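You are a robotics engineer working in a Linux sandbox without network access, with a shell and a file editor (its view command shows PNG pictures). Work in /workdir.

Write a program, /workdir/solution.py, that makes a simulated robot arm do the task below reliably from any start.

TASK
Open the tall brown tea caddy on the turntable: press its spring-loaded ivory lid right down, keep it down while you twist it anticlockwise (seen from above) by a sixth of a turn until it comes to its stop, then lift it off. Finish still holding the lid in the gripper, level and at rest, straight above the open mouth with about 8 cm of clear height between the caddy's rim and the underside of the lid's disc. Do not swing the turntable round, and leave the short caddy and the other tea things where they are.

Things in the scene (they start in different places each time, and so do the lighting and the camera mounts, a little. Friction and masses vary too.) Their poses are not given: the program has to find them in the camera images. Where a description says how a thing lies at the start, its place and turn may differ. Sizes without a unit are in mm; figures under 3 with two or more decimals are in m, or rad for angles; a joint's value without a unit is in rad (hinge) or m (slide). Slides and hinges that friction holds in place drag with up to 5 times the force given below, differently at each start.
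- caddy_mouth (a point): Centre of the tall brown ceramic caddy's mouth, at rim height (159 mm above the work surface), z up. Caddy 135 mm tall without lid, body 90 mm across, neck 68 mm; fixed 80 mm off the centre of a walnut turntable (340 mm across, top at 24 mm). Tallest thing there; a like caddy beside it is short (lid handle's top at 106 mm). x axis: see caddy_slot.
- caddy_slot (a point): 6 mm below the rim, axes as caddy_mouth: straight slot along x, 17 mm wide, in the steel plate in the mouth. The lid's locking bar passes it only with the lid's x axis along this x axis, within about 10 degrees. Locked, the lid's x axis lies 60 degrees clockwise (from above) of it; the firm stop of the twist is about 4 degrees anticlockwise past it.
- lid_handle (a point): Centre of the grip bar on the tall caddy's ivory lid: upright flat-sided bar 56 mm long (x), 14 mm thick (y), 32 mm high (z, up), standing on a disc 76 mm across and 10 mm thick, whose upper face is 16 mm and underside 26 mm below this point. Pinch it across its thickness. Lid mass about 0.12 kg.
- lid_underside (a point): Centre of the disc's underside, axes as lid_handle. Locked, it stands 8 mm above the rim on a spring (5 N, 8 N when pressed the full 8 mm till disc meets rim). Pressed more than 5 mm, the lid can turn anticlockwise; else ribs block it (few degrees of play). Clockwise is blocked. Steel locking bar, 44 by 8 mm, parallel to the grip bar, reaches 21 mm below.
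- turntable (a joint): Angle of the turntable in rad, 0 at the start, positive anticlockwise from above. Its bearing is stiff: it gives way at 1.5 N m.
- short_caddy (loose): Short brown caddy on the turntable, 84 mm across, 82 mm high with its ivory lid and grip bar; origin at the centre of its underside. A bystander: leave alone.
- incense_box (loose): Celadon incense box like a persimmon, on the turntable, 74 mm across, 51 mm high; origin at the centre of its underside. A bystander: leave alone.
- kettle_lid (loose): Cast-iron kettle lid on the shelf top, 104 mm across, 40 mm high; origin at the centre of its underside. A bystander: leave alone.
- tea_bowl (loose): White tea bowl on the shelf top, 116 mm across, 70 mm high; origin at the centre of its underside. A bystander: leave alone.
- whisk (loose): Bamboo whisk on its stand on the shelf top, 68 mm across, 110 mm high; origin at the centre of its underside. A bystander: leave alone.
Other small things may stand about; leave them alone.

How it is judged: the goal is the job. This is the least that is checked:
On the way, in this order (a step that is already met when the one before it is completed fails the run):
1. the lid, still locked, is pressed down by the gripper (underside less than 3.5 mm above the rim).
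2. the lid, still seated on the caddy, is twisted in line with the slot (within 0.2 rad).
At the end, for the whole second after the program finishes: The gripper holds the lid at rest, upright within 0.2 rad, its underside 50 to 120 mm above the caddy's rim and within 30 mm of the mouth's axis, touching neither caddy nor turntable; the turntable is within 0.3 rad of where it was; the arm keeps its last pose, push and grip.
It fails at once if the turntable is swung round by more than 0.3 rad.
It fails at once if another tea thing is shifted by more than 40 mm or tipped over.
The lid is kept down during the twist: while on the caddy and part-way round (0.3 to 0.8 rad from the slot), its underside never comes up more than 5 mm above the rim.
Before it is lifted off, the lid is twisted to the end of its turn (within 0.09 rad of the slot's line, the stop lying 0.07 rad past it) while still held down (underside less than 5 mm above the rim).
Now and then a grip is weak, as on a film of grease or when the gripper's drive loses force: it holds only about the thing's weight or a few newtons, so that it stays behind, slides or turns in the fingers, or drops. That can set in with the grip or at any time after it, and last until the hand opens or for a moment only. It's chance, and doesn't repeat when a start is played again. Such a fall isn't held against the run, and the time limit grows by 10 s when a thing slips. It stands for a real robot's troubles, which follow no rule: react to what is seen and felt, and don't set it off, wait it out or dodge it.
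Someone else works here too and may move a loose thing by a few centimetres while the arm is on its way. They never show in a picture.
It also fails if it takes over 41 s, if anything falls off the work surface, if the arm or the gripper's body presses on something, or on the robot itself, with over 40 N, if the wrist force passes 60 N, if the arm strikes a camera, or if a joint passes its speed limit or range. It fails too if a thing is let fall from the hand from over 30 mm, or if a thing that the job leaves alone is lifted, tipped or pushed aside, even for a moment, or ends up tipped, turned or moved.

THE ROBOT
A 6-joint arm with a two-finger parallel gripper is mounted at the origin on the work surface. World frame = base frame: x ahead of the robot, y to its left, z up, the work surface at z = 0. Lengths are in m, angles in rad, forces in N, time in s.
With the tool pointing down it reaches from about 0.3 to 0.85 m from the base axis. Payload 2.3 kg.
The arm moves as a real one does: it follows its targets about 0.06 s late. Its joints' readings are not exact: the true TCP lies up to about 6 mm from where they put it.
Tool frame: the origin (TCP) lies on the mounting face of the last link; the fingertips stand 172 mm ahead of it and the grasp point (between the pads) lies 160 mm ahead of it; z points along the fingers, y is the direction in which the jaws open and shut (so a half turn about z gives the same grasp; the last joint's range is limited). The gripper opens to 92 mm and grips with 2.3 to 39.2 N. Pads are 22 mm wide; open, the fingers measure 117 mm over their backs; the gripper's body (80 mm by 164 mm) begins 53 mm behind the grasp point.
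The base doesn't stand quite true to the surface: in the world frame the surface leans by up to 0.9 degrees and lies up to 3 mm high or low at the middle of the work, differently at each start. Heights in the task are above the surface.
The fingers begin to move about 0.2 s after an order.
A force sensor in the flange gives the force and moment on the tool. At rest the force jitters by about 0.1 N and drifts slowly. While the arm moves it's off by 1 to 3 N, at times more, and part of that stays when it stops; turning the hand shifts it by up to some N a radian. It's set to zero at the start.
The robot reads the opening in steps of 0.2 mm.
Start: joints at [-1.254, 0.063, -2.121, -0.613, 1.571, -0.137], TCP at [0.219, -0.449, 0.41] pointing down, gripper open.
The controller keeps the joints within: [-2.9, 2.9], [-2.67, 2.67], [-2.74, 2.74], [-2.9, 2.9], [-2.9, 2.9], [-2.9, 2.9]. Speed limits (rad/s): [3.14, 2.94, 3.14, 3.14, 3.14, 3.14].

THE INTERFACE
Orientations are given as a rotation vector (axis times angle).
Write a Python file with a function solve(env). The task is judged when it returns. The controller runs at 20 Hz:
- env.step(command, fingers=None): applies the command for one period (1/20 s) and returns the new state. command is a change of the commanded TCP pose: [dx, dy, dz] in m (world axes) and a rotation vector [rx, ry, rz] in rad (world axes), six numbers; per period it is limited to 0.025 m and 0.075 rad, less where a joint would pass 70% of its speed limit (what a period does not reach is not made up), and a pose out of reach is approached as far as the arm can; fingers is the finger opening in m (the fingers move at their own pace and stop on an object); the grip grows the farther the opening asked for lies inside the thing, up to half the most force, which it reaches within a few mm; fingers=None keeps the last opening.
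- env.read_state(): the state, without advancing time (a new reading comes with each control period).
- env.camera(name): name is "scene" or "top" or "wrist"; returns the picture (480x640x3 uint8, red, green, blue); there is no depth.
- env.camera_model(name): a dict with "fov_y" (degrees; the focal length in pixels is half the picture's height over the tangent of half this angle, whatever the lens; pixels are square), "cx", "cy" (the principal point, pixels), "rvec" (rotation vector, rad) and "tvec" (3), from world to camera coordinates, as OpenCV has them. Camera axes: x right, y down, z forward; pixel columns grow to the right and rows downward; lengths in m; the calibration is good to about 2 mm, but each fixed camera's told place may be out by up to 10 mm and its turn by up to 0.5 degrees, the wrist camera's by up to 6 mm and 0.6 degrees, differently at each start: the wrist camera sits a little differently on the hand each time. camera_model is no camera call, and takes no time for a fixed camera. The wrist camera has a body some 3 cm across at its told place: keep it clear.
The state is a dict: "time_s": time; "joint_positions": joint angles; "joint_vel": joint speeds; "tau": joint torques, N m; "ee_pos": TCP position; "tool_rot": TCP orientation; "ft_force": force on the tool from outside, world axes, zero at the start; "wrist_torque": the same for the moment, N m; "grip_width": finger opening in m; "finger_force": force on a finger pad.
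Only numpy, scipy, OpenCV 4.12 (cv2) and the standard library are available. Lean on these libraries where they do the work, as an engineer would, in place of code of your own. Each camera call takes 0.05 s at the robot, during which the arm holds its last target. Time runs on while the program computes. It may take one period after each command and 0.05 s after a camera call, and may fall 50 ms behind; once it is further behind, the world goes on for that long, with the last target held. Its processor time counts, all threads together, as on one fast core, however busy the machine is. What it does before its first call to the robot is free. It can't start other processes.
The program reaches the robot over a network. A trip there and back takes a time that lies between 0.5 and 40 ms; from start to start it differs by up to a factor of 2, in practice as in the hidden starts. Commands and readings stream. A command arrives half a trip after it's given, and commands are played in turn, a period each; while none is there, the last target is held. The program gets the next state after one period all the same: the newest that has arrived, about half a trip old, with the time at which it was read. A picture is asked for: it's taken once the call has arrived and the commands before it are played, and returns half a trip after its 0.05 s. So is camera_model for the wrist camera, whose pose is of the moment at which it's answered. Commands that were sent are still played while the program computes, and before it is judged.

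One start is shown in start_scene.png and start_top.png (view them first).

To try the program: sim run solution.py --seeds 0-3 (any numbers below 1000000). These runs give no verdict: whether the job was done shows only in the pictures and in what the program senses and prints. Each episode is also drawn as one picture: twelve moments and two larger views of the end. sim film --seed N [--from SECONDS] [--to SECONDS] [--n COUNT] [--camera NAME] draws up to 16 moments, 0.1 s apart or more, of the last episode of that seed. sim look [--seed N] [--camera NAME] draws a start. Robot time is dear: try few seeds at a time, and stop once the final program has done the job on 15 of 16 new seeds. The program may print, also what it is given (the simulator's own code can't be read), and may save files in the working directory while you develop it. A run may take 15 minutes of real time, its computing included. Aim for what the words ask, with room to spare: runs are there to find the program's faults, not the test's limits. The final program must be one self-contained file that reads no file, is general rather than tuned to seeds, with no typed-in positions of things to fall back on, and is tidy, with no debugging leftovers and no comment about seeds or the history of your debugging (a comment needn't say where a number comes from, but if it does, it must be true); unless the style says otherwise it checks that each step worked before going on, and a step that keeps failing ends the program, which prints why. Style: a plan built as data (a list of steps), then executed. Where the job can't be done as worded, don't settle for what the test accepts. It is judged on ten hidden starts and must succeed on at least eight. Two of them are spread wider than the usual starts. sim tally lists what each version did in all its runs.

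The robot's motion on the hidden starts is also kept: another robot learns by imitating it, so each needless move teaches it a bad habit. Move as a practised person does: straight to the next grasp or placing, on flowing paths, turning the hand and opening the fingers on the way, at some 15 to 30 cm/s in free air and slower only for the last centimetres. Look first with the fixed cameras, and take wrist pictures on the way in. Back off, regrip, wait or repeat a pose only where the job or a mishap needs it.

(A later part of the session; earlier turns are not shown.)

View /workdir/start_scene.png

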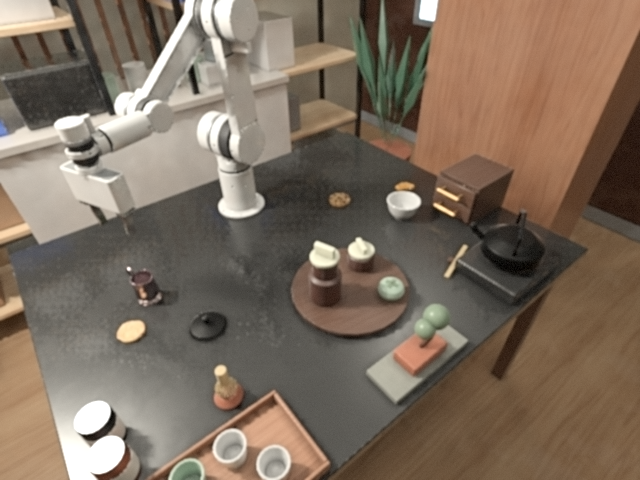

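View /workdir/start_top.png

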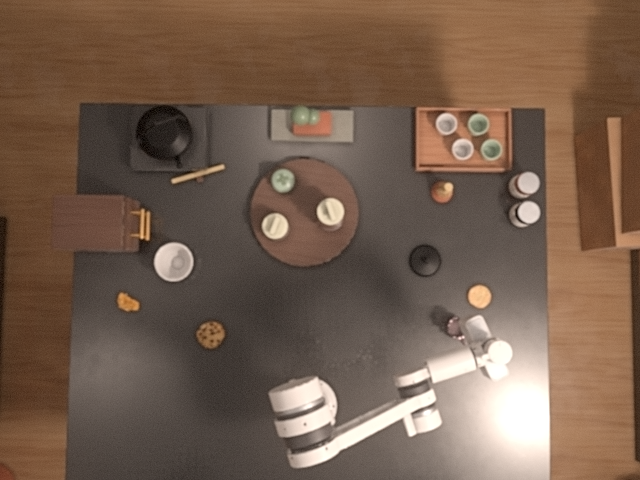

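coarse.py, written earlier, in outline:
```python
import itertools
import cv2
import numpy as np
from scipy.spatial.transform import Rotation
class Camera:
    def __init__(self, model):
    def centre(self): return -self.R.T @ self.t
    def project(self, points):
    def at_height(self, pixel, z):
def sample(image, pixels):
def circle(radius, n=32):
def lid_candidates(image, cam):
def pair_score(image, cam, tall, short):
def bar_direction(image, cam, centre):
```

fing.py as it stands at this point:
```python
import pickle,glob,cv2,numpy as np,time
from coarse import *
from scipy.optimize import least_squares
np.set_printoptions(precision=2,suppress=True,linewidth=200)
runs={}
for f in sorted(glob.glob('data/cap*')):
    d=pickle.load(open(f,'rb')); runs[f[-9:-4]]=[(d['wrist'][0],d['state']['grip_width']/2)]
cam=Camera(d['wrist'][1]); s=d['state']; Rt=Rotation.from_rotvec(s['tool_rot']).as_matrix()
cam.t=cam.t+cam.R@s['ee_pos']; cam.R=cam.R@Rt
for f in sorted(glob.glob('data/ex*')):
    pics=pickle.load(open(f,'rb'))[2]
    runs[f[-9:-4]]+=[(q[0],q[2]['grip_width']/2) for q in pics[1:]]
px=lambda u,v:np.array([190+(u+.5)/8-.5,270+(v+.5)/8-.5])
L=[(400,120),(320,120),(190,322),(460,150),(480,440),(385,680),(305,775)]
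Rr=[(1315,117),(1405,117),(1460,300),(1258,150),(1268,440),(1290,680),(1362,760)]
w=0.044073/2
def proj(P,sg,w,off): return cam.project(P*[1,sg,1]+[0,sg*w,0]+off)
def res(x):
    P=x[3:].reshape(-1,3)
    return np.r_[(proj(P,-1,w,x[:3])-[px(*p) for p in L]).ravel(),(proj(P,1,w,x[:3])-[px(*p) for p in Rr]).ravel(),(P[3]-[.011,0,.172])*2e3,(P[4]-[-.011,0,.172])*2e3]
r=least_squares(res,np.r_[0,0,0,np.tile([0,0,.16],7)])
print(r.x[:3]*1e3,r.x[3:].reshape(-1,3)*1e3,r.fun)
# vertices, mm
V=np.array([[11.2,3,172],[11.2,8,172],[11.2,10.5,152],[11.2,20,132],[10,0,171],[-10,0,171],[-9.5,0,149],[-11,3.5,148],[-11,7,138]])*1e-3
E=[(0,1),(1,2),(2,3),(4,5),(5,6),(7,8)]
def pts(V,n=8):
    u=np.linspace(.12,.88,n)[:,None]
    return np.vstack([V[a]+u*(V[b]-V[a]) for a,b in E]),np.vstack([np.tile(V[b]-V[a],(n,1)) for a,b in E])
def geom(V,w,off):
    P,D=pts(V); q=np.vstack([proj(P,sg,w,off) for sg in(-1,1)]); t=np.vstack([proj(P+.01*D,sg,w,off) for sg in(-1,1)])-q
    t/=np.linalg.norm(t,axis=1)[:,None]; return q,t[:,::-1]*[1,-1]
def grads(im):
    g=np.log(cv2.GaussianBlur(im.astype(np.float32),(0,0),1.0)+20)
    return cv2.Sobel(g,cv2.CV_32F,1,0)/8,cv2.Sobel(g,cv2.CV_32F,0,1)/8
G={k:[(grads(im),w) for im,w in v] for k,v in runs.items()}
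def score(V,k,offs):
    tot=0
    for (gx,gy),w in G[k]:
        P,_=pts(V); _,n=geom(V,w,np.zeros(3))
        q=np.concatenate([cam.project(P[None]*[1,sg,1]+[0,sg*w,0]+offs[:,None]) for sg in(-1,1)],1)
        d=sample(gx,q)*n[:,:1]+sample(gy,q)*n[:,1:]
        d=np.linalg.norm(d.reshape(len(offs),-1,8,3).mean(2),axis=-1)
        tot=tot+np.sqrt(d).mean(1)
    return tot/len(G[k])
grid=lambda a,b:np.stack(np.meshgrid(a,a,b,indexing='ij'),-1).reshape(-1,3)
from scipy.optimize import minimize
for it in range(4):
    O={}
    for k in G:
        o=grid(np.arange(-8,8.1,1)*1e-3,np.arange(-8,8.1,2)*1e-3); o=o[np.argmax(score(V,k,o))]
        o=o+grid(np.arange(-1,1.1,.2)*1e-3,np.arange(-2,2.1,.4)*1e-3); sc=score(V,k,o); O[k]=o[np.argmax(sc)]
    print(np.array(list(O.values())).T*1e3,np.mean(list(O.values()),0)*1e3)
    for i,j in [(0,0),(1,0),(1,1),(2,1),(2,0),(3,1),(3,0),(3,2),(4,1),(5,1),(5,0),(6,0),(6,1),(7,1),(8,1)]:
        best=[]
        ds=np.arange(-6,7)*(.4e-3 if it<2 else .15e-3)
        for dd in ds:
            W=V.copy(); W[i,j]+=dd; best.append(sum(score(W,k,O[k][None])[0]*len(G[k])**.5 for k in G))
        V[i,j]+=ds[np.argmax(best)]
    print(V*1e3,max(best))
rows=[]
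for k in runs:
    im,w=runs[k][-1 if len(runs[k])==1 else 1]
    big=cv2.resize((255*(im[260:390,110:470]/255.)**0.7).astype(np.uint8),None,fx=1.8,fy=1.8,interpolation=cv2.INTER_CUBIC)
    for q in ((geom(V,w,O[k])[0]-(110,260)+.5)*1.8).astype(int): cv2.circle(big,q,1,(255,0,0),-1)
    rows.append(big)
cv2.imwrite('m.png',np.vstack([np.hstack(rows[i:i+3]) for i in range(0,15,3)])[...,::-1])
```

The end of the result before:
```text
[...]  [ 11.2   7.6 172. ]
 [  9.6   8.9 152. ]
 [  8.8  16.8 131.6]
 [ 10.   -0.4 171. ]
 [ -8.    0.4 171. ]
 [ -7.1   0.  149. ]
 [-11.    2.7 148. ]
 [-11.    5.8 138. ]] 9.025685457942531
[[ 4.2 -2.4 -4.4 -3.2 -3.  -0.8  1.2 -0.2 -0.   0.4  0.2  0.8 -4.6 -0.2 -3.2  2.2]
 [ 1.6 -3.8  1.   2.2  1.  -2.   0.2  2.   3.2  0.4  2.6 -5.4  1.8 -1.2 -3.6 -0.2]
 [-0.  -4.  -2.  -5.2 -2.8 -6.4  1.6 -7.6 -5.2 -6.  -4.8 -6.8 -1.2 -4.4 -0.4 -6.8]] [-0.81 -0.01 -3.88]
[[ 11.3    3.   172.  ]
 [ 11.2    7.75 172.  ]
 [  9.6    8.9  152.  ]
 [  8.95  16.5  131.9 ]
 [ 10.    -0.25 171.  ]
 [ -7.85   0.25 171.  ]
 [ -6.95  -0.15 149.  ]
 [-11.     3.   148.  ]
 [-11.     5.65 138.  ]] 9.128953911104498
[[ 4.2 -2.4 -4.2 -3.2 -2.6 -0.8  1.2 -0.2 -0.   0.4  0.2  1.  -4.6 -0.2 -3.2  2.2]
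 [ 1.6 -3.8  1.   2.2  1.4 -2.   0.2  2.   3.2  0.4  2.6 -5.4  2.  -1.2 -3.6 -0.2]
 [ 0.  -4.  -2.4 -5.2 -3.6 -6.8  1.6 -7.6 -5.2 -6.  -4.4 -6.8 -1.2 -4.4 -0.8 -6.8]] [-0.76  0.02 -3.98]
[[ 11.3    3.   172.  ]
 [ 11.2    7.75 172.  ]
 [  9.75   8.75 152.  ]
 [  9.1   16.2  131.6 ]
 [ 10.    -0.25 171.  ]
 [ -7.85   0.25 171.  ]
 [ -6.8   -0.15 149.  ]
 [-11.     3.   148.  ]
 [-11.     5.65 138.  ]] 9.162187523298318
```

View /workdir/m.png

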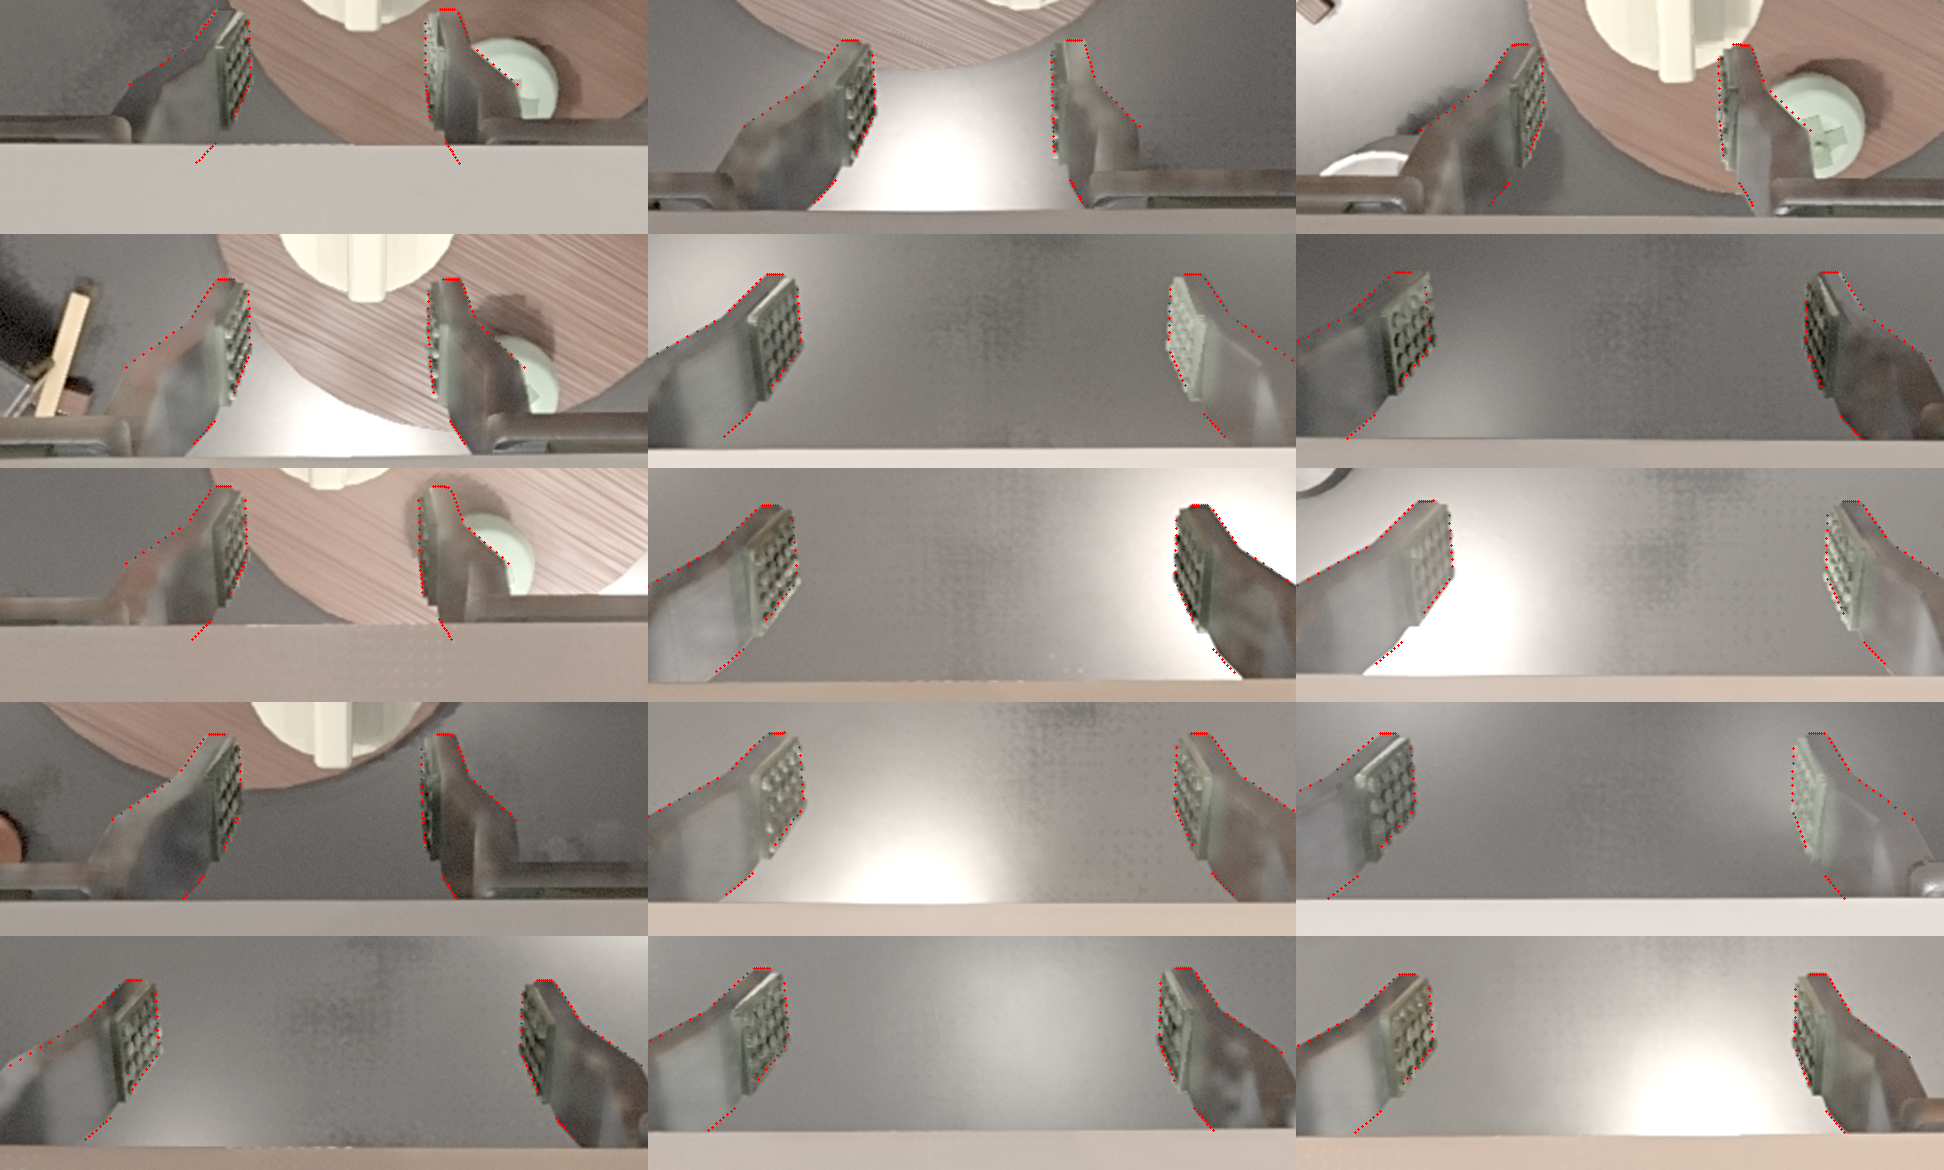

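```bash
cd /workdir; python3 - <<'E'
s=open('fing.py').read()
s=s[:s.index('for it in range(4)')]+'''
V=np.array([[11.3,3,172],[11.2,7.75,172],[9.75,8.75,152],[9.1,16.2,131.6],[10,-.25,171],[-7.85,.25,171],[-6.8,-.15,149],[-11,3,148],[-11,5.65,138]])*1e-3
def best(V,k):
    o=grid(np.arange(-8,8.1,1)*1e-3,np.arange(-8,8.1,2)*1e-3); o=o[np.argmax(score(V,k,o))]
    o=o+grid(np.arange(-1,1.1,.2)*1e-3,np.arange(-2,2.1,.4)*1e-3); sc=score(V,k,o); return o[np.argmax(sc)],sc.max()
for k in G:
    if len(G[k])>1: G[k]=[G[k][0]]*2+G[k][1:]
for dl in (-.5,0,.5,1,1.5,2):
    r={k:best(V+[0,dl*1e-3,0],k) for k in G}
    print(dl,sum(r[k][1] for k in G if len(G[k])>1),np.mean([v[0] for v in r.values()],0)*1e3)
for k in list(G):
    if len(G[k])>1:
        A=G[k]; out=[]
        for g in A[1:]:
            G[k]=[g]; out.append(best(V+[0,.001,0],k)[0]*1e3)
        print(k,*out)
'''
open('fing2.py','w').write(s)
E
python3 fing2.py | tail -12
```

```text
-0.5 2.5063816825507805 [-0.06  0.19 -5.48]
0 2.546359784919559 [-0.78  0.02 -3.85]
0.5 2.47036526481465 [-1.51 -0.16 -2.2 ]
1 2.31704422027976 [-2.2  -0.33 -0.43]
1.5 2.216247667691833 [-2.91 -0.56  1.32]
2 2.086920025207998 [-3.61 -0.74  3.15]
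01143 [3.4 1.4 2.4] [0.8 0.8 9.2] [1.  0.8 9.2] [1.6 1.  8. ]
31849 [-3.4 -4.2 -1.6] [-5.6 -4.6  3.6] [-5.4 -4.6  2.4] [-5.4 -4.6  2.8]
34229 [-5.6  0.6  1.2] [-6.8  0.6  3.2] [-6.8  0.6  3.6] [-6.8  0.6  4. ]
35521 [-4.4  2.  -2. ] [-6.2  1.6  1.6] [-6.4  1.6  2.4] [-6.2  1.6  2. ]
50249 [-0.  -0.   5.2] [-2.  -0.6 10. ] [-1.6 -0.4  9.2] [-1.4 -0.2  8.8]
58129 [-0.8 -0.  -2. ] [-1.2 -0.4 -2. ] [-2.6 -0.2  2. ] [-2.4 -0.   0.8]
```

```bash
cd /workdir; cat > wrist.py <<'E'
from coarse import *
from scipy.optimize import least_squares
import copy
FINGER_CORNERS = 1e-3 * np.array([[11.3, 3.0, 172], [11.2, 7.75, 172], [9.75, 8.75, 152], [9.1, 16.2, 131.6],
    [10, -0.25, 171], [-7.85, 0.25, 171], [-6.8, -0.15, 149], [-11, 3, 148], [-11, 5.65, 138]])
FINGER_EDGES = np.array([(0, 1), (1, 2), (2, 3), (4, 5), (5, 6), (7, 8)])

def moved(cam, rot, pos):
    out = copy.copy(cam); out.R = cam.R @ rot.T; out.t = cam.t - out.R @ pos
    return out

class HandEye:
    def __init__(self, model, state):
        rot = Rotation.from_rotvec(state["tool_rot"]).as_matrix()
        self.told = moved(Camera(model), rot.T, -rot.T @ state["ee_pos"])
        self.shift = np.zeros(3)
        self.views = []
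    def add(self, image, opening):
        shade = np.log(cv2.GaussianBlur(image, (0, 0), 1.0).astype(np.float32) + 20)
        corners = FINGER_CORNERS + [0, opening / 2, 0]
        ends = np.vstack([corners[FINGER_EDGES], corners[FINGER_EDGES] * [1, -1, 1]])
        points = ends[:, :1] + np.linspace(0.12, 0.88, 6)[:, None] * (ends[:, 1:] - ends[:, :1])
        tangent = np.diff(self.told.project(ends), axis=1)
        normal = tangent[..., ::-1] * [1, -1] / np.linalg.norm(tangent, axis=2, keepdims=True)
        def score(shifts):
            pixels = self.told.project(points.reshape(-1, 3) + shifts[:, None]).reshape(-1, *points.shape[:2], 2)
            step = sample(shade, (pixels + normal).reshape(len(shifts),-1,2)) - sample(shade, (pixels - normal).reshape(len(shifts),-1,2))
            return np.sqrt(np.linalg.norm(step.reshape(len(shifts),len(ends),-1,3).mean(2), axis=2)).mean(1)
        self.views.append(score)
        def best(centre, span, n):
            axes = [np.linspace(-s, s, k) for s, k in zip(span, n)]
            shifts = centre + np.stack(np.meshgrid(*axes), -1).reshape(-1, 3)
            return shifts[np.argmax(sum(v(shifts) for v in self.views))]
        self.shift=best(best([0,0,-.004],[.008,.007,.008],[17,15,9]),[.001,.001,.002],[7,7,7])
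    def camera(self, pos, rot):
        return moved(self.told, rot, pos - rot @ self.shift)

def ivory(image):
    r, g, b = cv2.split(cv2.GaussianBlur(image, (0, 0), 0.8).astype(np.float32))
    return g + 2 * np.minimum(2 * g - r - b, 25) - 3 * np.maximum(g - r, 0)

def fit_disc(image, cam, guess, reach):
    pale = ivory(image)
    # coarse
    cell = 0.002
    n = int((reach + 1.3 * DISC_R) / cell); m = int(1.3 * DISC_R / cell)
    grid = cell * np.stack(np.mgrid[-n:n + 1, -n:n + 1, :1], -1)[:, :, 0]
    flat = sample(pale, cam.project(guess + grid))
    template = (np.hypot(*np.mgrid[-m:m + 1, -m:m + 1]) * cell < DISC_R).astype(np.float32)
    match = cv2.matchTemplate(flat, template, cv2.TM_CCOEFF_NORMED)
    i, j = np.unravel_index(match.argmax(), match.shape)
    centre = guess + grid[i + m, j + m]
    out = circle(1.0, 96)
    for span in (14, 4):
        near = out @ (cam.centre - centre) > DISC_R
        rim = DISC_R * out - np.outer(near, [0, 0, DISC_T])
        pixels = cam.project(centre + rim)
        normal = pixels - cam.project(centre + rim - 0.001 * out)
        normal /= np.linalg.norm(normal, axis=1, keepdims=True)
        offsets = np.arange(-span, span + 0.1, 0.5)
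        profile = sample(pale, pixels[:, None] + offsets[:, None] * normal[:, None])
        drop = profile[:, :-4] - profile[:, 4:]
        edge = pixels + offsets[2:-2][drop.argmax(1)][:, None] * normal
        strong = drop.max(1) > 25
        def miss(c): return ((cam.project(c + rim) - edge) * normal).sum(1)[strong]
        fit = least_squares(miss, centre, loss="cauchy", f_scale=span / 6, x_scale=1e-3)
        centre = fit.x
    return centre, np.sum(np.abs(fit.fun) < 1.5) / len(out), match.max(), edge[strong]

def bar_yaw(image, cam, centre, yaws):
    along, across = np.meshgrid(np.linspace(-0.021, 0.024, 24), np.linspace(-0.013, 0.013, 53))
    c, s = np.cos(yaws)[:, None, None], np.sin(yaws)[:, None, None]
    points = centre + np.stack([c * along - s * across, s * along + c * across, 0 * c * along + BAR[2]], -1)
    profile = sample(image.astype(np.float32).sum(2), cam.project(points)).mean(2)
    sc=np.square(np.diff(profile, axis=1)).sum(1)
    return yaws[np.argmax(sc)]

if __name__=="__main__":
    import pickle,glob,time
    np.set_printoptions(precision=2,suppress=True,linewidth=200)
    rows=[]
    for f in sorted(glob.glob('data/ex*')):
        p,y,pics,log=pickle.load(open(f,'rb'))
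        he=HandEye(*pics[0][1:]); he.add(pics[0][0],pics[0][2]['grip_width']); print(f,he.shift*1e3); r=[]
        for im,m,s in pics[1:]:
            t0=time.time()
            he.add(im,s['grip_width']); t1=time.time()
            rot=Rotation.from_rotvec(s['tool_rot']).as_matrix()
            cam=he.camera(s['ee_pos'],rot); c,q,mm,e=fit_disc(im,cam,p,0.04); t2=time.time()
            yy=bar_yaw(im,cam,c,y+np.radians(np.arange(-15,15.1,.5)))
            print('  ',he.shift*1e3,c*1e3,round(q,2),round(mm,2),round(np.degrees(yy-y),1),np.array([t1-t0,t2-t1,time.time()-t2])*1e3)
            big=cv2.resize(im[140:380,190:430],None,fx=1.4,fy=1.4)
            for k in ((e-(190,140)+.5)*1.4).astype(int): cv2.circle(big,k,1,(255,0,0),-1)
            B=Rotation.from_euler('z',yy).apply([[.028,.007,.032],[.028,-.007,.032],[-.028,-.007,.032],[-.028,.007,.032]])+c
            cv2.polylines(big,[((cam.project(B)-(190,140)+.5)*1.4).astype(np.int32)],True,(0,0,255),1)
            r.append(big)
        rows.append(np.vstack(r))
    cv2.imwrite('m.png',np.hstack(rows)[...,::-1])
E
python3 wrist.py
```

View /workdir/m.png

```text
data/ex01143.pkl [ 4.67  1.67 -0.67]
   [4.33 1.67 0.  ] [557.05  48.96 174.05] 0.94 0.92 -1.5 [38.05 12.06  9.09]
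   [4.33 1.67 0.  ] [557.58  48.81 175.74] 0.88 0.91 -1.5 [57.8   8.5   9.13]
   [4.33 1.67 0.  ] [557.26  48.6  175.97] 0.83 0.88 -3.0 [71.97  9.82  9.17]
data/ex31849.pkl [-2.33 -3.67 -4.  ]
   [-2.33 -3.67 -4.  ] [ 446.12 -100.22  174.32] 1.0 0.94 3.5 [38.76  9.33  9.11]
   [-2.33 -3.67 -4.  ] [ 446.73 -100.71  176.06] 0.94 0.92 3.5 [53.49  9.81  9.71]
   [-2.67 -4.   -3.33] [ 446.39 -101.21  176.51] 0.89 0.87 3.5 [72.65  8.6   8.76]
data/ex34229.pkl [-4.33  1.   -1.33]
   [-4.33  1.   -2.  ] [650.6  104.87 174.29] 0.9 0.91 0.5 [38.26  7.89  7.6 ]
   [-4.33  1.   -2.  ] [651.42 105.17 177.04] 0.73 0.83 0.5 [55.56  8.12  7.19]
   [-4.33  1.   -2.  ] [651.45 105.02 177.69] 0.73 0.77 1.0 [75.77  8.45  7.27]
data/ex35521.pkl [-3.    2.33 -5.33]
   [-3.33  2.   -4.  ] [659.4   74.79 178.13] 0.94 0.93 0.0 [37.63  7.1   6.99]
   [-3.33  2.   -4.  ] [659.84  74.53 180.6 ] 0.81 0.89 -0.5 [57.13  8.31  7.43]
   [-3.33  2.   -4.67] [659.34  74.17 180.18] 0.75 0.85 0.0 [74.2   7.56  7.18]
data/ex50249.pkl [1.33 0.33 1.33]
   [1.   0.33 2.  ] [662.7  -21.99 176.78] 0.97 0.93 -0.5 [38.61  6.62  7.05]
   [1.   0.33 2.  ] [663.32 -21.98 178.3 ] 0.94 0.92 -1.0 [50.98  6.03  6.98]
   [1.33 0.33 1.33] [662.84 -22.06 177.93] 0.86 0.9 -1.5 [66.96  6.45  7.54]
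data/ex58129.pkl [ 0.33  0.33 -5.33]
   [ 0.67  0.33 -6.  ] [521.17  30.85 170.36] 0.94 0.88 -1.0 [35.62  7.2   7.29]
   [ 0.67  0.33 -6.  ] [521.83  30.56 172.05] 0.82 0.86 -1.0 [50.01  7.47  7.55]
   [ 0.33  0.33 -6.  ] [521.71  29.94 172.17] 0.61 0.8 -1.5 [71.19  7.64  7.43]
```

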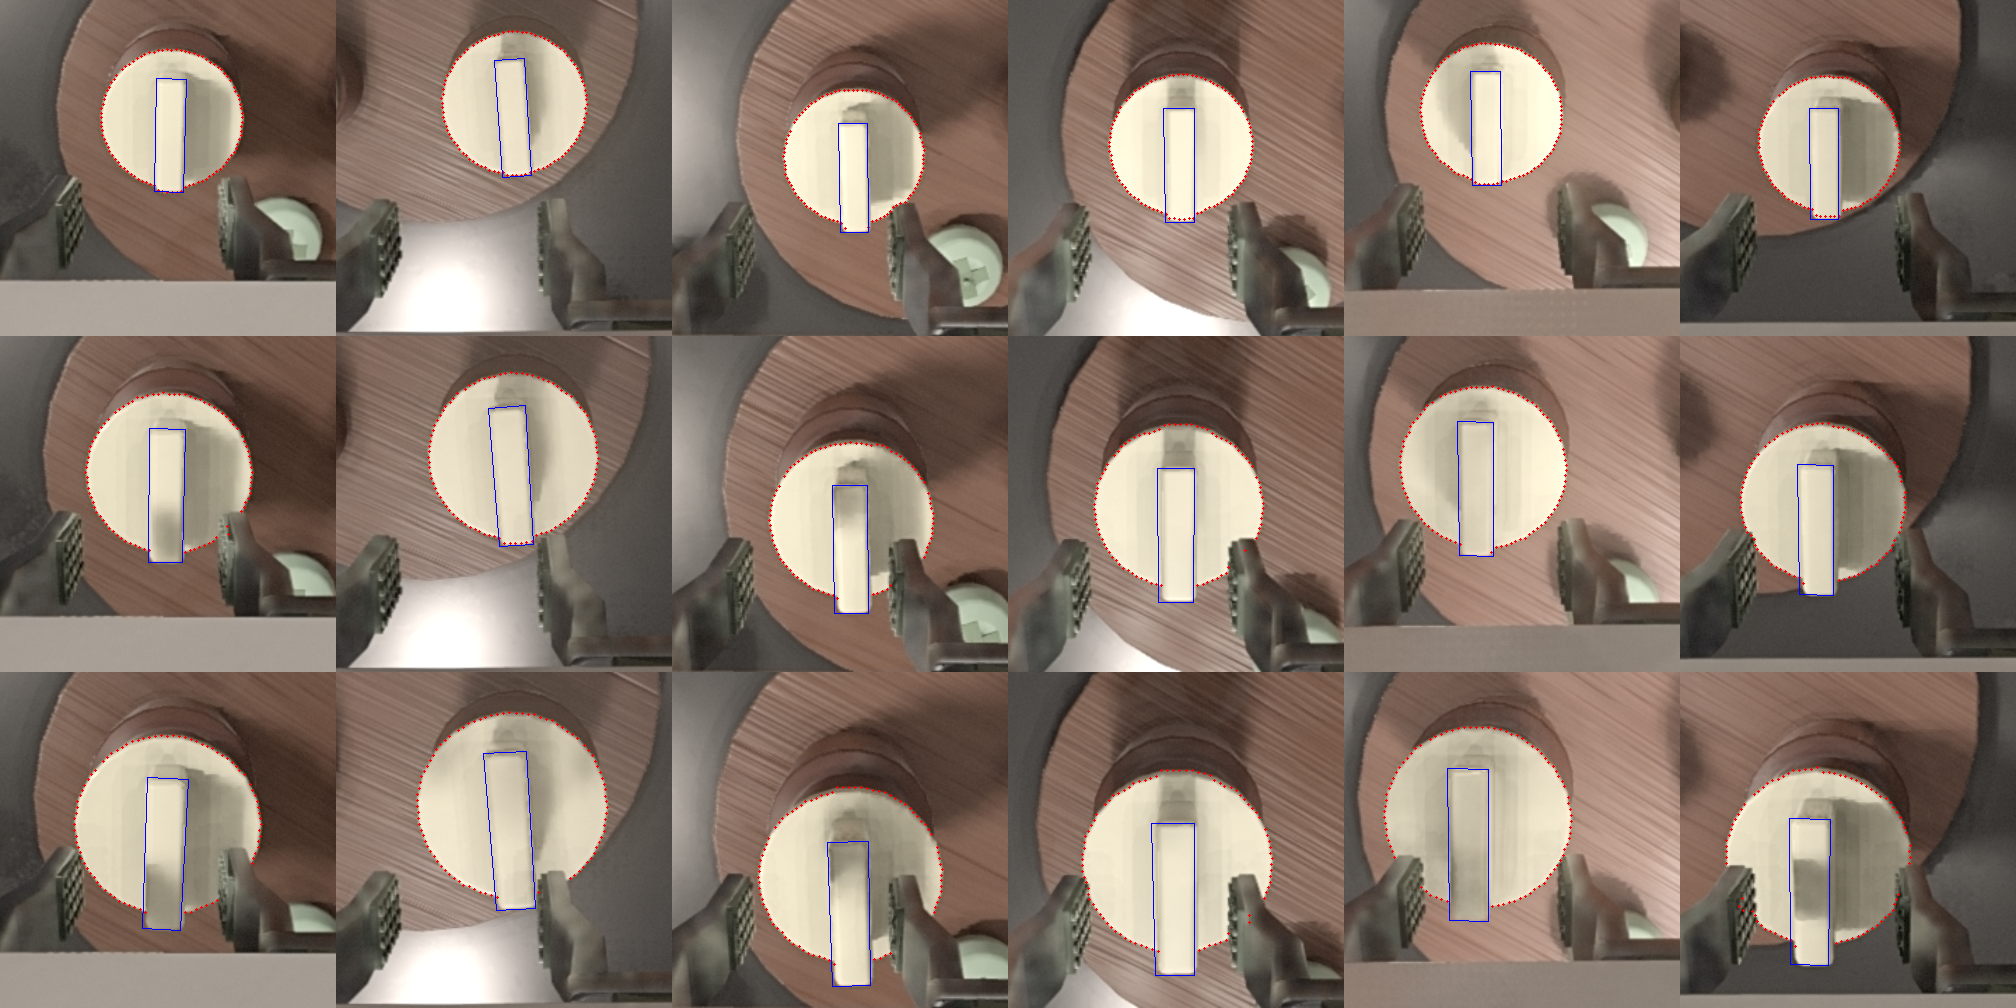

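```bash
cd /workdir; cat > ex2_tail.py <<'E'
import pickle
from scipy.signal.windows import tukey
DT=0.05; TIP=0.172
def wrap_half(a): return (a+np.pi/2)%np.pi-np.pi/2
class Arm:
    def __init__(self, env):
        self.env=env; self.state=env.read_state()
        self.target=self.pose.copy(); self.queue=np.zeros((0,4)); self.log=[]; self.tag=''; self.pics=[]
    @property
    def rot(self): return Rotation.from_rotvec(self.state['tool_rot']).as_matrix()
    @property
    def pose(self):
        r=self.rot; return np.append(self.state['ee_pos']-[0,0,TIP],np.arctan2(r[1,0],r[0,0]))
    @property
    def goal(self): return self.target+self.queue.sum(0)
    @property
    def wrench(self): return np.append(self.state['ft_force'],self.state['wrist_torque'][2])
    def stroke(self,delta,seconds,delay=0,ramps=1.0):
        n,k=max(round(seconds/DT),1),round(delay/DT)
        w=tukey(n+2,ramps)[1:-1]
        self.queue=np.vstack([self.queue,np.zeros((max(0,n+k-len(self.queue)),4))])
        self.queue[k:k+n]+=np.outer(w/w.sum(),delta)
    def tick(self,extra=0,fingers=None):
        d=self.queue[:1].sum(0)+extra; self.queue=self.queue[1:]
        self.target=self.target+d
        self.state=self.env.step([*d[:3],0,0,d[3]],fingers)
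        self.log.append((self.tag,self.state,self.target,self.pose))
    def picture(self):
        before=self.state; im=self.env.camera('wrist'); after=self.state=self.env.read_state()
        u=np.clip((after['time_s']-DT-before['time_s'])/max(after['time_s']-before['time_s'],1e-3),0,1)
        r0=Rotation.from_rotvec(before['tool_rot'])
        rot=Rotation.from_rotvec(u*(Rotation.from_rotvec(after['tool_rot'])*r0.inv()).as_rotvec())*r0
        pos=before['ee_pos']+u*(after['ee_pos']-before['ee_pos'])
        self.pics.append((self.tag,im,before,after,pos,rot.as_matrix()))
        return im,pos,rot.as_matrix()
def solve(env):
    np.set_printoptions(precision=2,suppress=True,linewidth=200)
    he=HandEye(env.camera_model('wrist'),env.read_state())
    top=env.camera('top'); sc=env.camera('scene'); tm=env.camera_model('top')
    p,y=survey(top,Camera(tm),sc,Camera(env.camera_model('scene')))
    he.add(env.camera('wrist'),env.read_state()['grip_width'])
    arm=Arm(env); y=wrap_half(y+0.55)-0.55
    d=np.append(p,y)-arm.target; T=np.linalg.norm(d[:2])/0.28+0.7
    arm.stroke(d*[1,1,0,1],T,ramps=1.4/T); arm.stroke([0,0,d[2]+0.1,0],T-0.6)
    arm.stroke([0,0,-0.09,0],1.3,delay=T-0.4); arm.stroke([0,0,-0.009,0],0.8,delay=T+0.4)
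    arm.tag='go'; arm.tick(fingers=0.044)
    def look(add):
        nonlocal p,y
        im,pos,rot=arm.picture()
        if add: he.add(im,arm.state['grip_width'])
        cam=he.camera(pos,rot); c,q,mm,e=fit_disc(im,cam,p,0.04)
        yy=bar_yaw(im,cam,c,y+np.radians(np.arange(-12,12.1,.5)))
        print('look',round(arm.state['time_s'],2),he.shift*1e3,c*1e3,(c-p)*1e3,round(q,2),round(np.degrees(yy-y),1),(pos-c-[0,0,TIP])*1e3)
        arm.stroke(np.append(c-p,yy-y),0.5); p,y=c,yy
    while np.linalg.norm((arm.goal-arm.target)[:2])>0.01: arm.tick()
    look(True)
    while arm.target[2]-p[2]>0.05: arm.tick()
    look(False)
    while len(arm.queue): arm.tick()
    for _ in range(4): arm.tick()
    b=arm.wrench; arm.bias=b; arm.tag='close'; arm.tick(fingers=0.0)
    for _ in range(14): arm.tick()
    arm.picture()
    arm.tag='press'; z0=arm.target[2]
    while arm.wrench[2]-b[2]<14 and arm.target[2]>z0-0.016: arm.tick(np.array([0,0,-0.0004,0]))
    for _ in range(6): arm.tick()
    arm.picture()
    arm.tag='twist'; y0=arm.target[3]
    while arm.target[3]-y0<1.22 and np.linalg.norm((arm.wrench-b)[:2])<15 and abs(arm.wrench[3]-b[3])<0.5: arm.tick(np.array([0,0,0,0.03 if arm.target[3]-y0<0.95 else 0.01]))
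    for _ in range(4): arm.tick()
    arm.picture()
    if arm.target[3]-y0>1.0:
        arm.tag='lift'; arm.stroke([0,0,0,y0+1.06-arm.target[3]],0.4); arm.stroke([0,0,0.08,0],1.6)
        while len(arm.queue): arm.tick()
        for _ in range(4): arm.tick()
        arm.picture()
    n=int(abs(tm['tvec'][2])*1e7)%100000
    pickle.dump((arm.log,arm.pics,he.told.__dict__,he.shift,p,y,b),open(f'/workdir/data/c{n:05d}.pkl','wb')); print(n)
E
(sed '/^if __name__/,$d' coarse.py; sed '/^if __name__/,$d;1d' wrist.py; cat ex2_tail.py) > ex2.py; sim run ex2.py --seeds 0-2
cat > show.py <<'E'
import pickle,sys,numpy as np
np.set_printoptions(precision=2,suppress=True,linewidth=200,floatmode='fixed',sign=' ')
log,pics,told,shift,p,y,b=pickle.load(open(f'data/c{sys.argv[1]}.pkl','rb'))
ref=np.append(p,y); sc=[1e3,1e3,1e3,57.3]
for tag,s,t,q in log[int(sys.argv[2]):]:
    print(tag,'%.2f'%s['time_s'],(t-ref)*sc,(q-ref)*sc,s['ft_force']-b[:3],'%.3f'%(s['wrist_torque'][2]-b[3]),'%.1f %.1f'%(s['grip_width']*1e3,s['finger_force']))
E
python3 show.py 35521 50
```

```text
seed 0: ran (9.12 s, 0.06 s of it while the program computed)
  peaks (forces smoothed over 0.04 s; joint_speed as a share of its limit): {'wrist_N': 29.2, 'joint_speed': 0.2}
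  printed:
    3 [90, 182]
    look 3.23 [-3.33  2.   -4.  ] [659.55  75.34 177.96] [-4.79  0.31  0.96] 0.94 -1.0 [-4.13 -8.88 98.88]
    look 3.92 [-3.33  2.   -4.  ] [658.65  74.58 177.69] [-0.9  -0.76 -0.27] 0.81 0.5 [ 0.17  0.14 54.4 ]
    35521
seed 1: ran (12.38 s, 0.06 s of it while the program computed)
  peaks (forces smoothed over 0.04 s; joint_speed as a share of its limit): {'wrist_N': 32.56, 'joint_speed': 0.21}
  printed:
    2 [52, 230]
    look 2.27 [-2.33 -4.   -4.  ] [ 445.75 -100.91  174.44] [ 11.67 -19.62  -2.56] 1.0 4.5 [-19.79   9.35 102.09]
    look 2.95 [-2.33 -4.   -4.  ] [ 444.61 -100.36  174.06] [-1.14  0.55 -0.38] 0.76 -3.0 [ 1.85 -0.83 55.54]
    31849
seed 2: ran (9.22 s, 0.06 s of it while the program computed)
  peaks (forces smoothed over 0.04 s; joint_speed as a share of its limit): {'wrist_N': 35.6, 'joint_speed': 0.2}
  printed:
    3 [63, 226]
    look 3.33 [-4.33  1.   -2.  ] [651.42 105.82 174.74] [-12.68  -3.05  -2.26] 0.92 1.5 [  4.02  -5.74 102.14]
    look 4.03 [-4.33  1.   -2.  ] [650.72 105.05 174.21] [-0.71 -0.78 -0.53] 0.77 -1.0 [-0.62  1.43 55.35]
    34229
seed 0 drawn, picture: /workdir/pics/film_27_0.png
seed 1 drawn, picture: /workdir/pics/film_27_1.png
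seed 2 drawn, picture: /workdir/pics/film_27_2.png
3 run
go 2.80 [-42.77 -56.60  99.31  -0.91] [-57.00 -70.74  99.99  -1.20] [ 0.46 -1.15 -6.83] -0.001 44.1 0.0
go 2.85 [-34.34 -46.69  99.31  -0.67] [-48.11 -60.30  99.98  -0.94] [-0.30 -2.35 -4.21] -0.004 44.1 0.0
go 2.90 [-26.48 -37.42  99.31  -0.44] [-39.40 -50.10  99.96  -0.68] [ 0.02 -1.91 -4.55] 0.003 44.1 0.0
go 2.95 [-19.33 -29.01  99.31  -0.23] [-31.08 -40.40  99.90  -0.43] [-0.02 -0.66 -4.28] 0.005 44.1 0.0
go 3.00 [-13.03 -21.59  99.31  -0.05] [-23.37 -31.44  99.82  -0.19] [-1.55 -3.03 -4.53] 0.005 44.1 0.0
go 3.05 [ -7.68 -15.29  99.22   0.11] [-16.46 -23.42  99.72   0.02] [-0.63 -2.01 -4.12] 0.004 44.1 0.0
go 3.10 [ -3.30 -10.14  98.87   0.24] [-10.49 -16.48  99.61   0.20] [ 0.21  0.55 -4.53] 0.004 44.1 0.0
go 3.15 [ 0.09 -6.14 98.09  0.34] [ -5.52 -10.70  99.46   0.35] [-0.37 -0.58 -5.69] 0.004 44.1 0.0
go 3.34 [ 2.49 -3.23 96.76  0.39] [ 0.28 -4.29 97.68  0.51] [-1.05 -1.28 -5.48] 0.011 44.1 0.0
go 3.39 [ 3.88 -1.28 94.80  0.39] [ 0.13 -4.14 97.89  0.40] [-1.50 -1.52 -4.54] 0.007 44.1 0.0
go 3.44 [ 4.33 -0.13 92.14  0.31] [ 1.22 -2.88 97.43  0.34] [-1.47 -1.06 -4.38] 0.007 44.1 0.0
go 3.49 [  4.04   0.42  88.76   0.17] [ 2.86 -1.39 96.06  0.29] [-1.01 -0.03 -4.81] 0.004 44.1 0.0
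go 3.54 [  3.29   0.61  84.64   0.00] [ 4.04 -0.36 93.42  0.20] [-0.28 -0.86 -5.67] 0.004 44.1 0.0
go 3.59 [ 2.44  0.66 79.81 -0.18] [  4.24   0.09  89.47   0.05] [-0.67 -0.08 -4.54] 0.014 44.1 0.0
go 3.64 [ 1.72  0.71 74.33 -0.33] [ 3.43  0.17 84.18 -0.13] [-1.21 -0.91 -6.00] 0.010 44.1 0.0
go 3.69 [ 1.22  0.74 68.32 -0.43] [ 2.15  0.16 78.06 -0.29] [-0.78 -1.37 -4.61] 0.002 44.1 0.0
go 3.74 [ 0.97  0.76 61.90 -0.49] [ 1.03  0.15 71.70 -0.42] [-1.18 -1.15 -4.91] 0.014 44.1 0.0
go 3.79 [ 0.90  0.76 55.27 -0.50] [ 0.37  0.14 65.35 -0.50] [-0.65 -1.46 -4.35] 0.004 44.1 0.0
go 3.84 [ 0.90  0.76 48.63 -0.50] [ 0.16  0.14 58.87 -0.53] [-0.23 -0.50 -4.27] 0.013 44.1 0.0
go 3.98 [ 0.88  0.75 42.16 -0.49] [ 0.12  0.13 43.52 -0.54] [-0.87 -0.84 -6.40] 0.001 44.1 0.0
go 4.03 [ 0.84  0.71 36.02 -0.47] [ 0.66  0.16 43.56 -0.54] [-1.20  0.19 -4.70] 0.014 44.1 0.0
go 4.08 [ 0.74  0.63 30.34 -0.41] [ 1.30  0.22 42.75 -0.53] [-0.11 -1.05 -3.04] 0.006 44.1 0.0
go 4.12 [ 0.61  0.52 25.16 -0.34] [ 1.32  0.23 37.98 -0.50] [-0.27 -2.18 -4.42] -0.001 44.1 0.0
go 4.17 [ 0.45  0.38 20.53 -0.25] [ 0.94  0.21 31.05 -0.43] [-0.54 -1.84 -4.48] 0.009 44.1 0.0
go 4.22 [ 0.29  0.25 16.47 -0.16] [ 0.49  0.22 24.08 -0.32] [-0.10 -1.98 -4.45] 0.008 44.1 0.0
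go 4.28 [ 0.15  0.13 13.00 -0.09] [ 0.16  0.21 18.17 -0.22] [-0.35 -0.79 -4.41] 0.018 44.1 0.0
go 4.33 [ 0.06  0.05 10.11 -0.03] [-0.01  0.21 13.68 -0.12] [-1.58 -0.58 -5.29] 0.007 44.1 0.0
go 4.38 [ 0.01  0.01  7.78 -0.01] [-0.03  0.21 10.55 -0.05] [-1.32 -0.06 -4.95] 0.013 44.1 0.0
go 4.42 [-0.00  0.00  5.94  0.00] [ 0.01  0.21  8.39 -0.00] [-1.14 -0.48 -5.04] 0.015 44.1 0.0
go 4.47 [-0.00  0.00  4.54  0.00] [ 0.07  0.22  6.90  0.02] [ 0.07  0.20 -4.03] 0.011 44.1 0.8
go 4.53 [-0.00  0.00  3.47  0.00] [ 0.21  0.24  6.18  0.03] [-1.40 -0.43 -1.06] -0.003 44.1 1.7
go 4.58 [-0.00  0.00  2.62  0.00] [ 0.30  0.23  5.64  0.03] [-2.35 -1.04 -0.96] -0.003 44.1 1.9
go 4.62 [-0.00  0.00  1.95  0.00] [ 0.30  0.23  5.06  0.03] [-2.58 -1.40 -0.49] -0.015 44.1 2.1
go 4.67 [-0.00  0.00  1.47  0.00] [ 0.26  0.24  4.41  0.03] [-2.34 -0.97 -0.60] -0.002 44.1 2.2
go 4.72 [-0.00  0.00  1.17  0.00] [ 0.23  0.24  3.80  0.03] [-1.25 -0.44 -0.08] -0.003 44.1 2.3
go 4.78 [-0.00  0.00  1.04  0.00] [ 0.23  0.25  3.28  0.04] [-1.05 -0.75  0.06] -0.004 44.1 2.4
go 4.83 [-0.00  0.00  1.00  0.00] [ 0.24  0.25  2.92  0.04] [-0.49 -0.06 -0.21] -0.003 44.1 2.4
go 4.88 [-0.00  0.00  1.00  0.00] [ 0.27  0.25  2.73  0.04] [-0.04 -0.21  0.03] -0.002 44.1 2.5
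go 4.92 [-0.00  0.00  1.00  0.00] [ 0.27  0.26  2.66  0.04] [-0.08 -0.16 -0.00] 0.005 44.1 2.5
go 4.97 [-0.00  0.00  1.00  0.00] [ 0.27  0.25  2.65  0.03] [ 0.00 -0.13 -0.15] 0.011 44.1 2.5
go 5.03 [-0.00  0.00  1.00  0.00] [ 0.25  0.23  2.59  0.03] [ 0.00  0.00  0.00] 0.000 44.1 2.5
close 5.08 [-0.00  0.00  1.00  0.00] [ 0.20  0.13  2.45  0.03] [ 0.33 -0.22 -0.01] 0.007 44.1 2.5
close 5.12 [-0.00  0.00  1.00  0.00] [ 0.17  0.05  2.29  0.02] [-0.47  0.04  0.07] 0.003 44.1 2.5
close 5.17 [-0.00  0.00  1.00  0.00] [ 0.16  0.00  2.17  0.01] [-0.15 -0.23  0.37] 0.005 44.1 2.6
close 5.22 [-0.00  0.00  1.00  0.00] [ 0.16 -0.02  2.13  0.01] [ 0.02  0.18  0.39] 0.003 44.1 2.6
close 5.28 [-0.00  0.00  1.00  0.00] [ 0.16 -0.02  2.12  0.02] [ 0.27  0.11  0.52] 0.001 43.0 2.6
close 5.33 [-0.00  0.00  1.00  0.00] [ 0.15  0.02  2.05  0.02] [ 1.01  2.07 -1.49] 0.036 38.8 1.9
close 5.38 [-0.00  0.00  1.00  0.00] [ 0.15  0.02  2.00  0.02] [ 1.26  2.41 -1.09] 0.015 32.9 1.9
close 5.42 [-0.00  0.00  1.00  0.00] [ 0.15  0.02  1.94  0.02] [ 1.19  2.08 -0.99] 0.015 26.7 1.9
close 5.47 [-0.00  0.00  1.00  0.00] [ 0.07 -0.18  1.57  0.01] [-2.12 -1.26 -0.96] 0.005 20.2 2.0
close 5.53 [-0.00  0.00  1.00  0.00] [ 0.00 -0.35  1.39 -0.00] [-0.54 -0.01  0.12] -0.033 14.2 20.9
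close 5.58 [-0.00  0.00  1.00  0.00] [ 0.01 -0.39  1.40 -0.00] [-0.62 -0.12  0.02] -0.003 14.2 21.6
close 5.62 [-0.00  0.00  1.00  0.00] [ 0.01 -0.39  1.40 -0.00] [-0.90  0.07  0.51] 0.003 14.2 21.6
close 5.67 [-0.00  0.00  1.00  0.00] [ 0.01 -0.39  1.40 -0.00] [-0.53 -0.19  0.54] 0.002 14.2 21.6
close 5.72 [-0.00  0.00  1.00  0.00] [ 0.01 -0.39  1.41 -0.00] [-0.85 -0.26  0.54] -0.003 14.2 21.6
close 5.78 [-0.00  0.00  1.00  0.00] [ 0.01 -0.39  1.40 -0.00] [-0.78 -0.24  0.77] 0.005 14.2 21.6
press 5.91 [-0.00  0.00  0.60  0.00] [ 0.01 -0.39  1.41 -0.00] [-0.90 -0.02  0.29] 0.003 14.2 21.6
press 5.96 [-0.00  0.00  0.20  0.00] [ 0.02 -0.39  1.38 -0.00] [-0.89 -0.02  0.31] 0.009 14.2 21.6
press 6.01 [-0.00  0.00 -0.20  0.00] [ 0.05 -0.39  1.17 -0.00] [-0.53  0.21  0.72] 0.008 14.2 21.6
press 6.06 [-0.00  0.00 -0.60  0.00] [ 0.07 -0.38  0.82 -0.00] [-0.80  0.08  0.77] 0.008 14.2 21.7
press 6.11 [-0.00  0.00 -1.00  0.00] [ 0.06 -0.38  0.37 -0.00] [-0.67  0.16  0.97] 0.007 14.2 21.7
press 6.16 [-0.00  0.00 -1.40  0.00] [ 0.07 -0.39 -0.08 -0.00] [-0.71  0.25  1.10] 0.002 14.2 21.7
press 6.21 [-0.00  0.00 -1.80  0.00] [ 0.07 -0.38 -0.48 -0.00] [-0.82 -0.20  1.22] 0.010 14.2 21.8
press 6.26 [-0.00  0.00 -2.20  0.00] [ 0.07 -0.38 -0.87 -0.00] [-1.10 -0.20  1.35] 0.003 14.2 21.8
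press 6.31 [-0.00  0.00 -2.60  0.00] [ 0.11 -0.40 -1.06 -0.00] [-2.96 -0.92  4.65] 0.017 14.2 22.7
press 6.36 [-0.00  0.00 -3.00  0.00] [ 0.17 -0.39 -1.07 -0.00] [-2.44 -0.68  4.59] 0.026 14.2 22.7
press 6.41 [-0.00  0.00 -3.40  0.00] [ 0.23 -0.39 -1.12 -0.00] [-2.68 -0.78  5.75] 0.017 14.2 22.9
press 6.46 [-0.00  0.00 -3.80  0.00] [ 0.29 -0.39 -1.16 -0.00] [-3.06 -1.05  6.63] 0.019 14.2 23.2
press 6.51 [-0.00  0.00 -4.20  0.00] [ 0.36 -0.39 -1.21 -0.00] [-3.96 -1.28  7.97] 0.029 14.2 23.3
press 6.56 [-0.00  0.00 -4.60  0.00] [ 0.43 -0.39 -1.24 -0.00] [-4.34 -1.72  9.00] 0.031 14.2 23.6
press 6.61 [-0.00  0.00 -5.00  0.00] [ 0.49 -0.40 -1.29 -0.00] [-5.81 -1.68 11.32] 0.066 14.2 24.4
press 6.66 [-0.00  0.00 -5.40  0.00] [ 0.53 -0.45 -1.32  0.00] [-7.35 -1.65 13.68] 0.091 14.2 25.2
press 6.71 [-0.00  0.00 -5.80  0.00] [ 0.55 -0.50 -1.35  0.00] [-9.21 -2.01 15.47] 0.129 14.2 25.9
press 6.76 [-0.00  0.00 -5.80  0.00] [ 0.57 -0.55 -1.39  0.00] [-11.18  -2.65  17.84] 0.142 14.2 26.6
press 6.81 [-0.00  0.00 -5.80  0.00] [ 0.58 -0.60 -1.39  0.00] [-11.45  -2.75  18.01] 0.162 14.2 26.9
press 6.86 [-0.00  0.00 -5.80  0.00] [ 0.58 -0.60 -1.40  0.00] [-11.89  -2.37  17.85] 0.167 14.2 26.8
press 6.91 [-0.00  0.00 -5.80  0.00] [ 0.58 -0.60 -1.40  0.00] [-11.74  -2.22  17.77] 0.166 14.2 26.8
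press 6.96 [-0.00  0.00 -5.80  0.00] [ 0.58 -0.60 -1.40  0.00] [-11.60  -2.27  17.78] 0.162 14.2 26.8
press 7.01 [-0.00  0.00 -5.80  0.00] [ 0.58 -0.60 -1.40  0.00] [-11.48  -2.54  18.08] 0.172 14.2 26.8
twist 7.13 [-0.00  0.00 -5.80  1.72] [ 0.58 -0.61 -1.40  0.02] [-11.67  -2.33  17.84] 0.145 14.2 26.7
twist 7.18 [-0.00  0.00 -5.80  3.44] [ 0.63 -0.67 -1.35  1.06] [-3.57 -2.05 12.00] -0.036 14.2 23.3
twist 7.23 [-0.00  0.00 -5.80  5.16] [ 0.67 -0.72 -1.38  2.64] [-4.42 -0.72 12.87] -0.105 14.2 22.9
twist 7.28 [-0.00  0.00 -5.80  6.88] [ 0.68 -0.70 -1.39  4.34] [-6.49 -1.05 14.79] -0.140 14.2 22.8
twist 7.33 [-0.00  0.00 -5.80  8.60] [ 0.68 -0.68 -1.39  6.05] [-8.95 -1.08 15.98] -0.158 14.2 22.9
twist 7.38 [-0.00  0.00 -5.80 10.31] [ 0.67 -0.66 -1.37  7.77] [-11.08  -0.53  17.98] -0.173 14.2 22.9
twist 7.43 [-0.00  0.00 -5.80 12.03] [ 0.67 -0.65 -1.37  9.49] [-11.57   0.16  18.07] -0.167 14.2 23.0
twist 7.48 [-0.00  0.00 -5.80 13.75] [ 0.66 -0.64 -1.36 11.20] [-13.79   0.32  19.37] -0.192 14.0 23.6
twist 7.53 [-0.00  0.00 -5.80 15.47] [ 0.66 -0.63 -1.35 12.92] [-15.08   0.53  20.29] -0.194 14.0 23.7
twist 7.58 [-0.00  0.00 -5.80 15.47] [ 0.66 -0.62 -1.35 14.62] [-15.55   0.04  20.43] -0.185 14.0 23.9
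twist 7.63 [-0.00  0.00 -5.80 15.47] [ 0.66 -0.62 -1.35 15.26] [-16.52   0.07  21.01] -0.186 14.0 24.0
twist 7.68 [-0.00  0.00 -5.80 15.47] [ 0.67 -0.62 -1.34 15.39] [-14.81   0.08  19.80] -0.158 14.0 23.7
twist 7.73 [-0.00  0.00 -5.80 15.47] [ 0.67 -0.62 -1.35 15.40] [-14.53   0.30  20.07] -0.174 14.0 23.7
```

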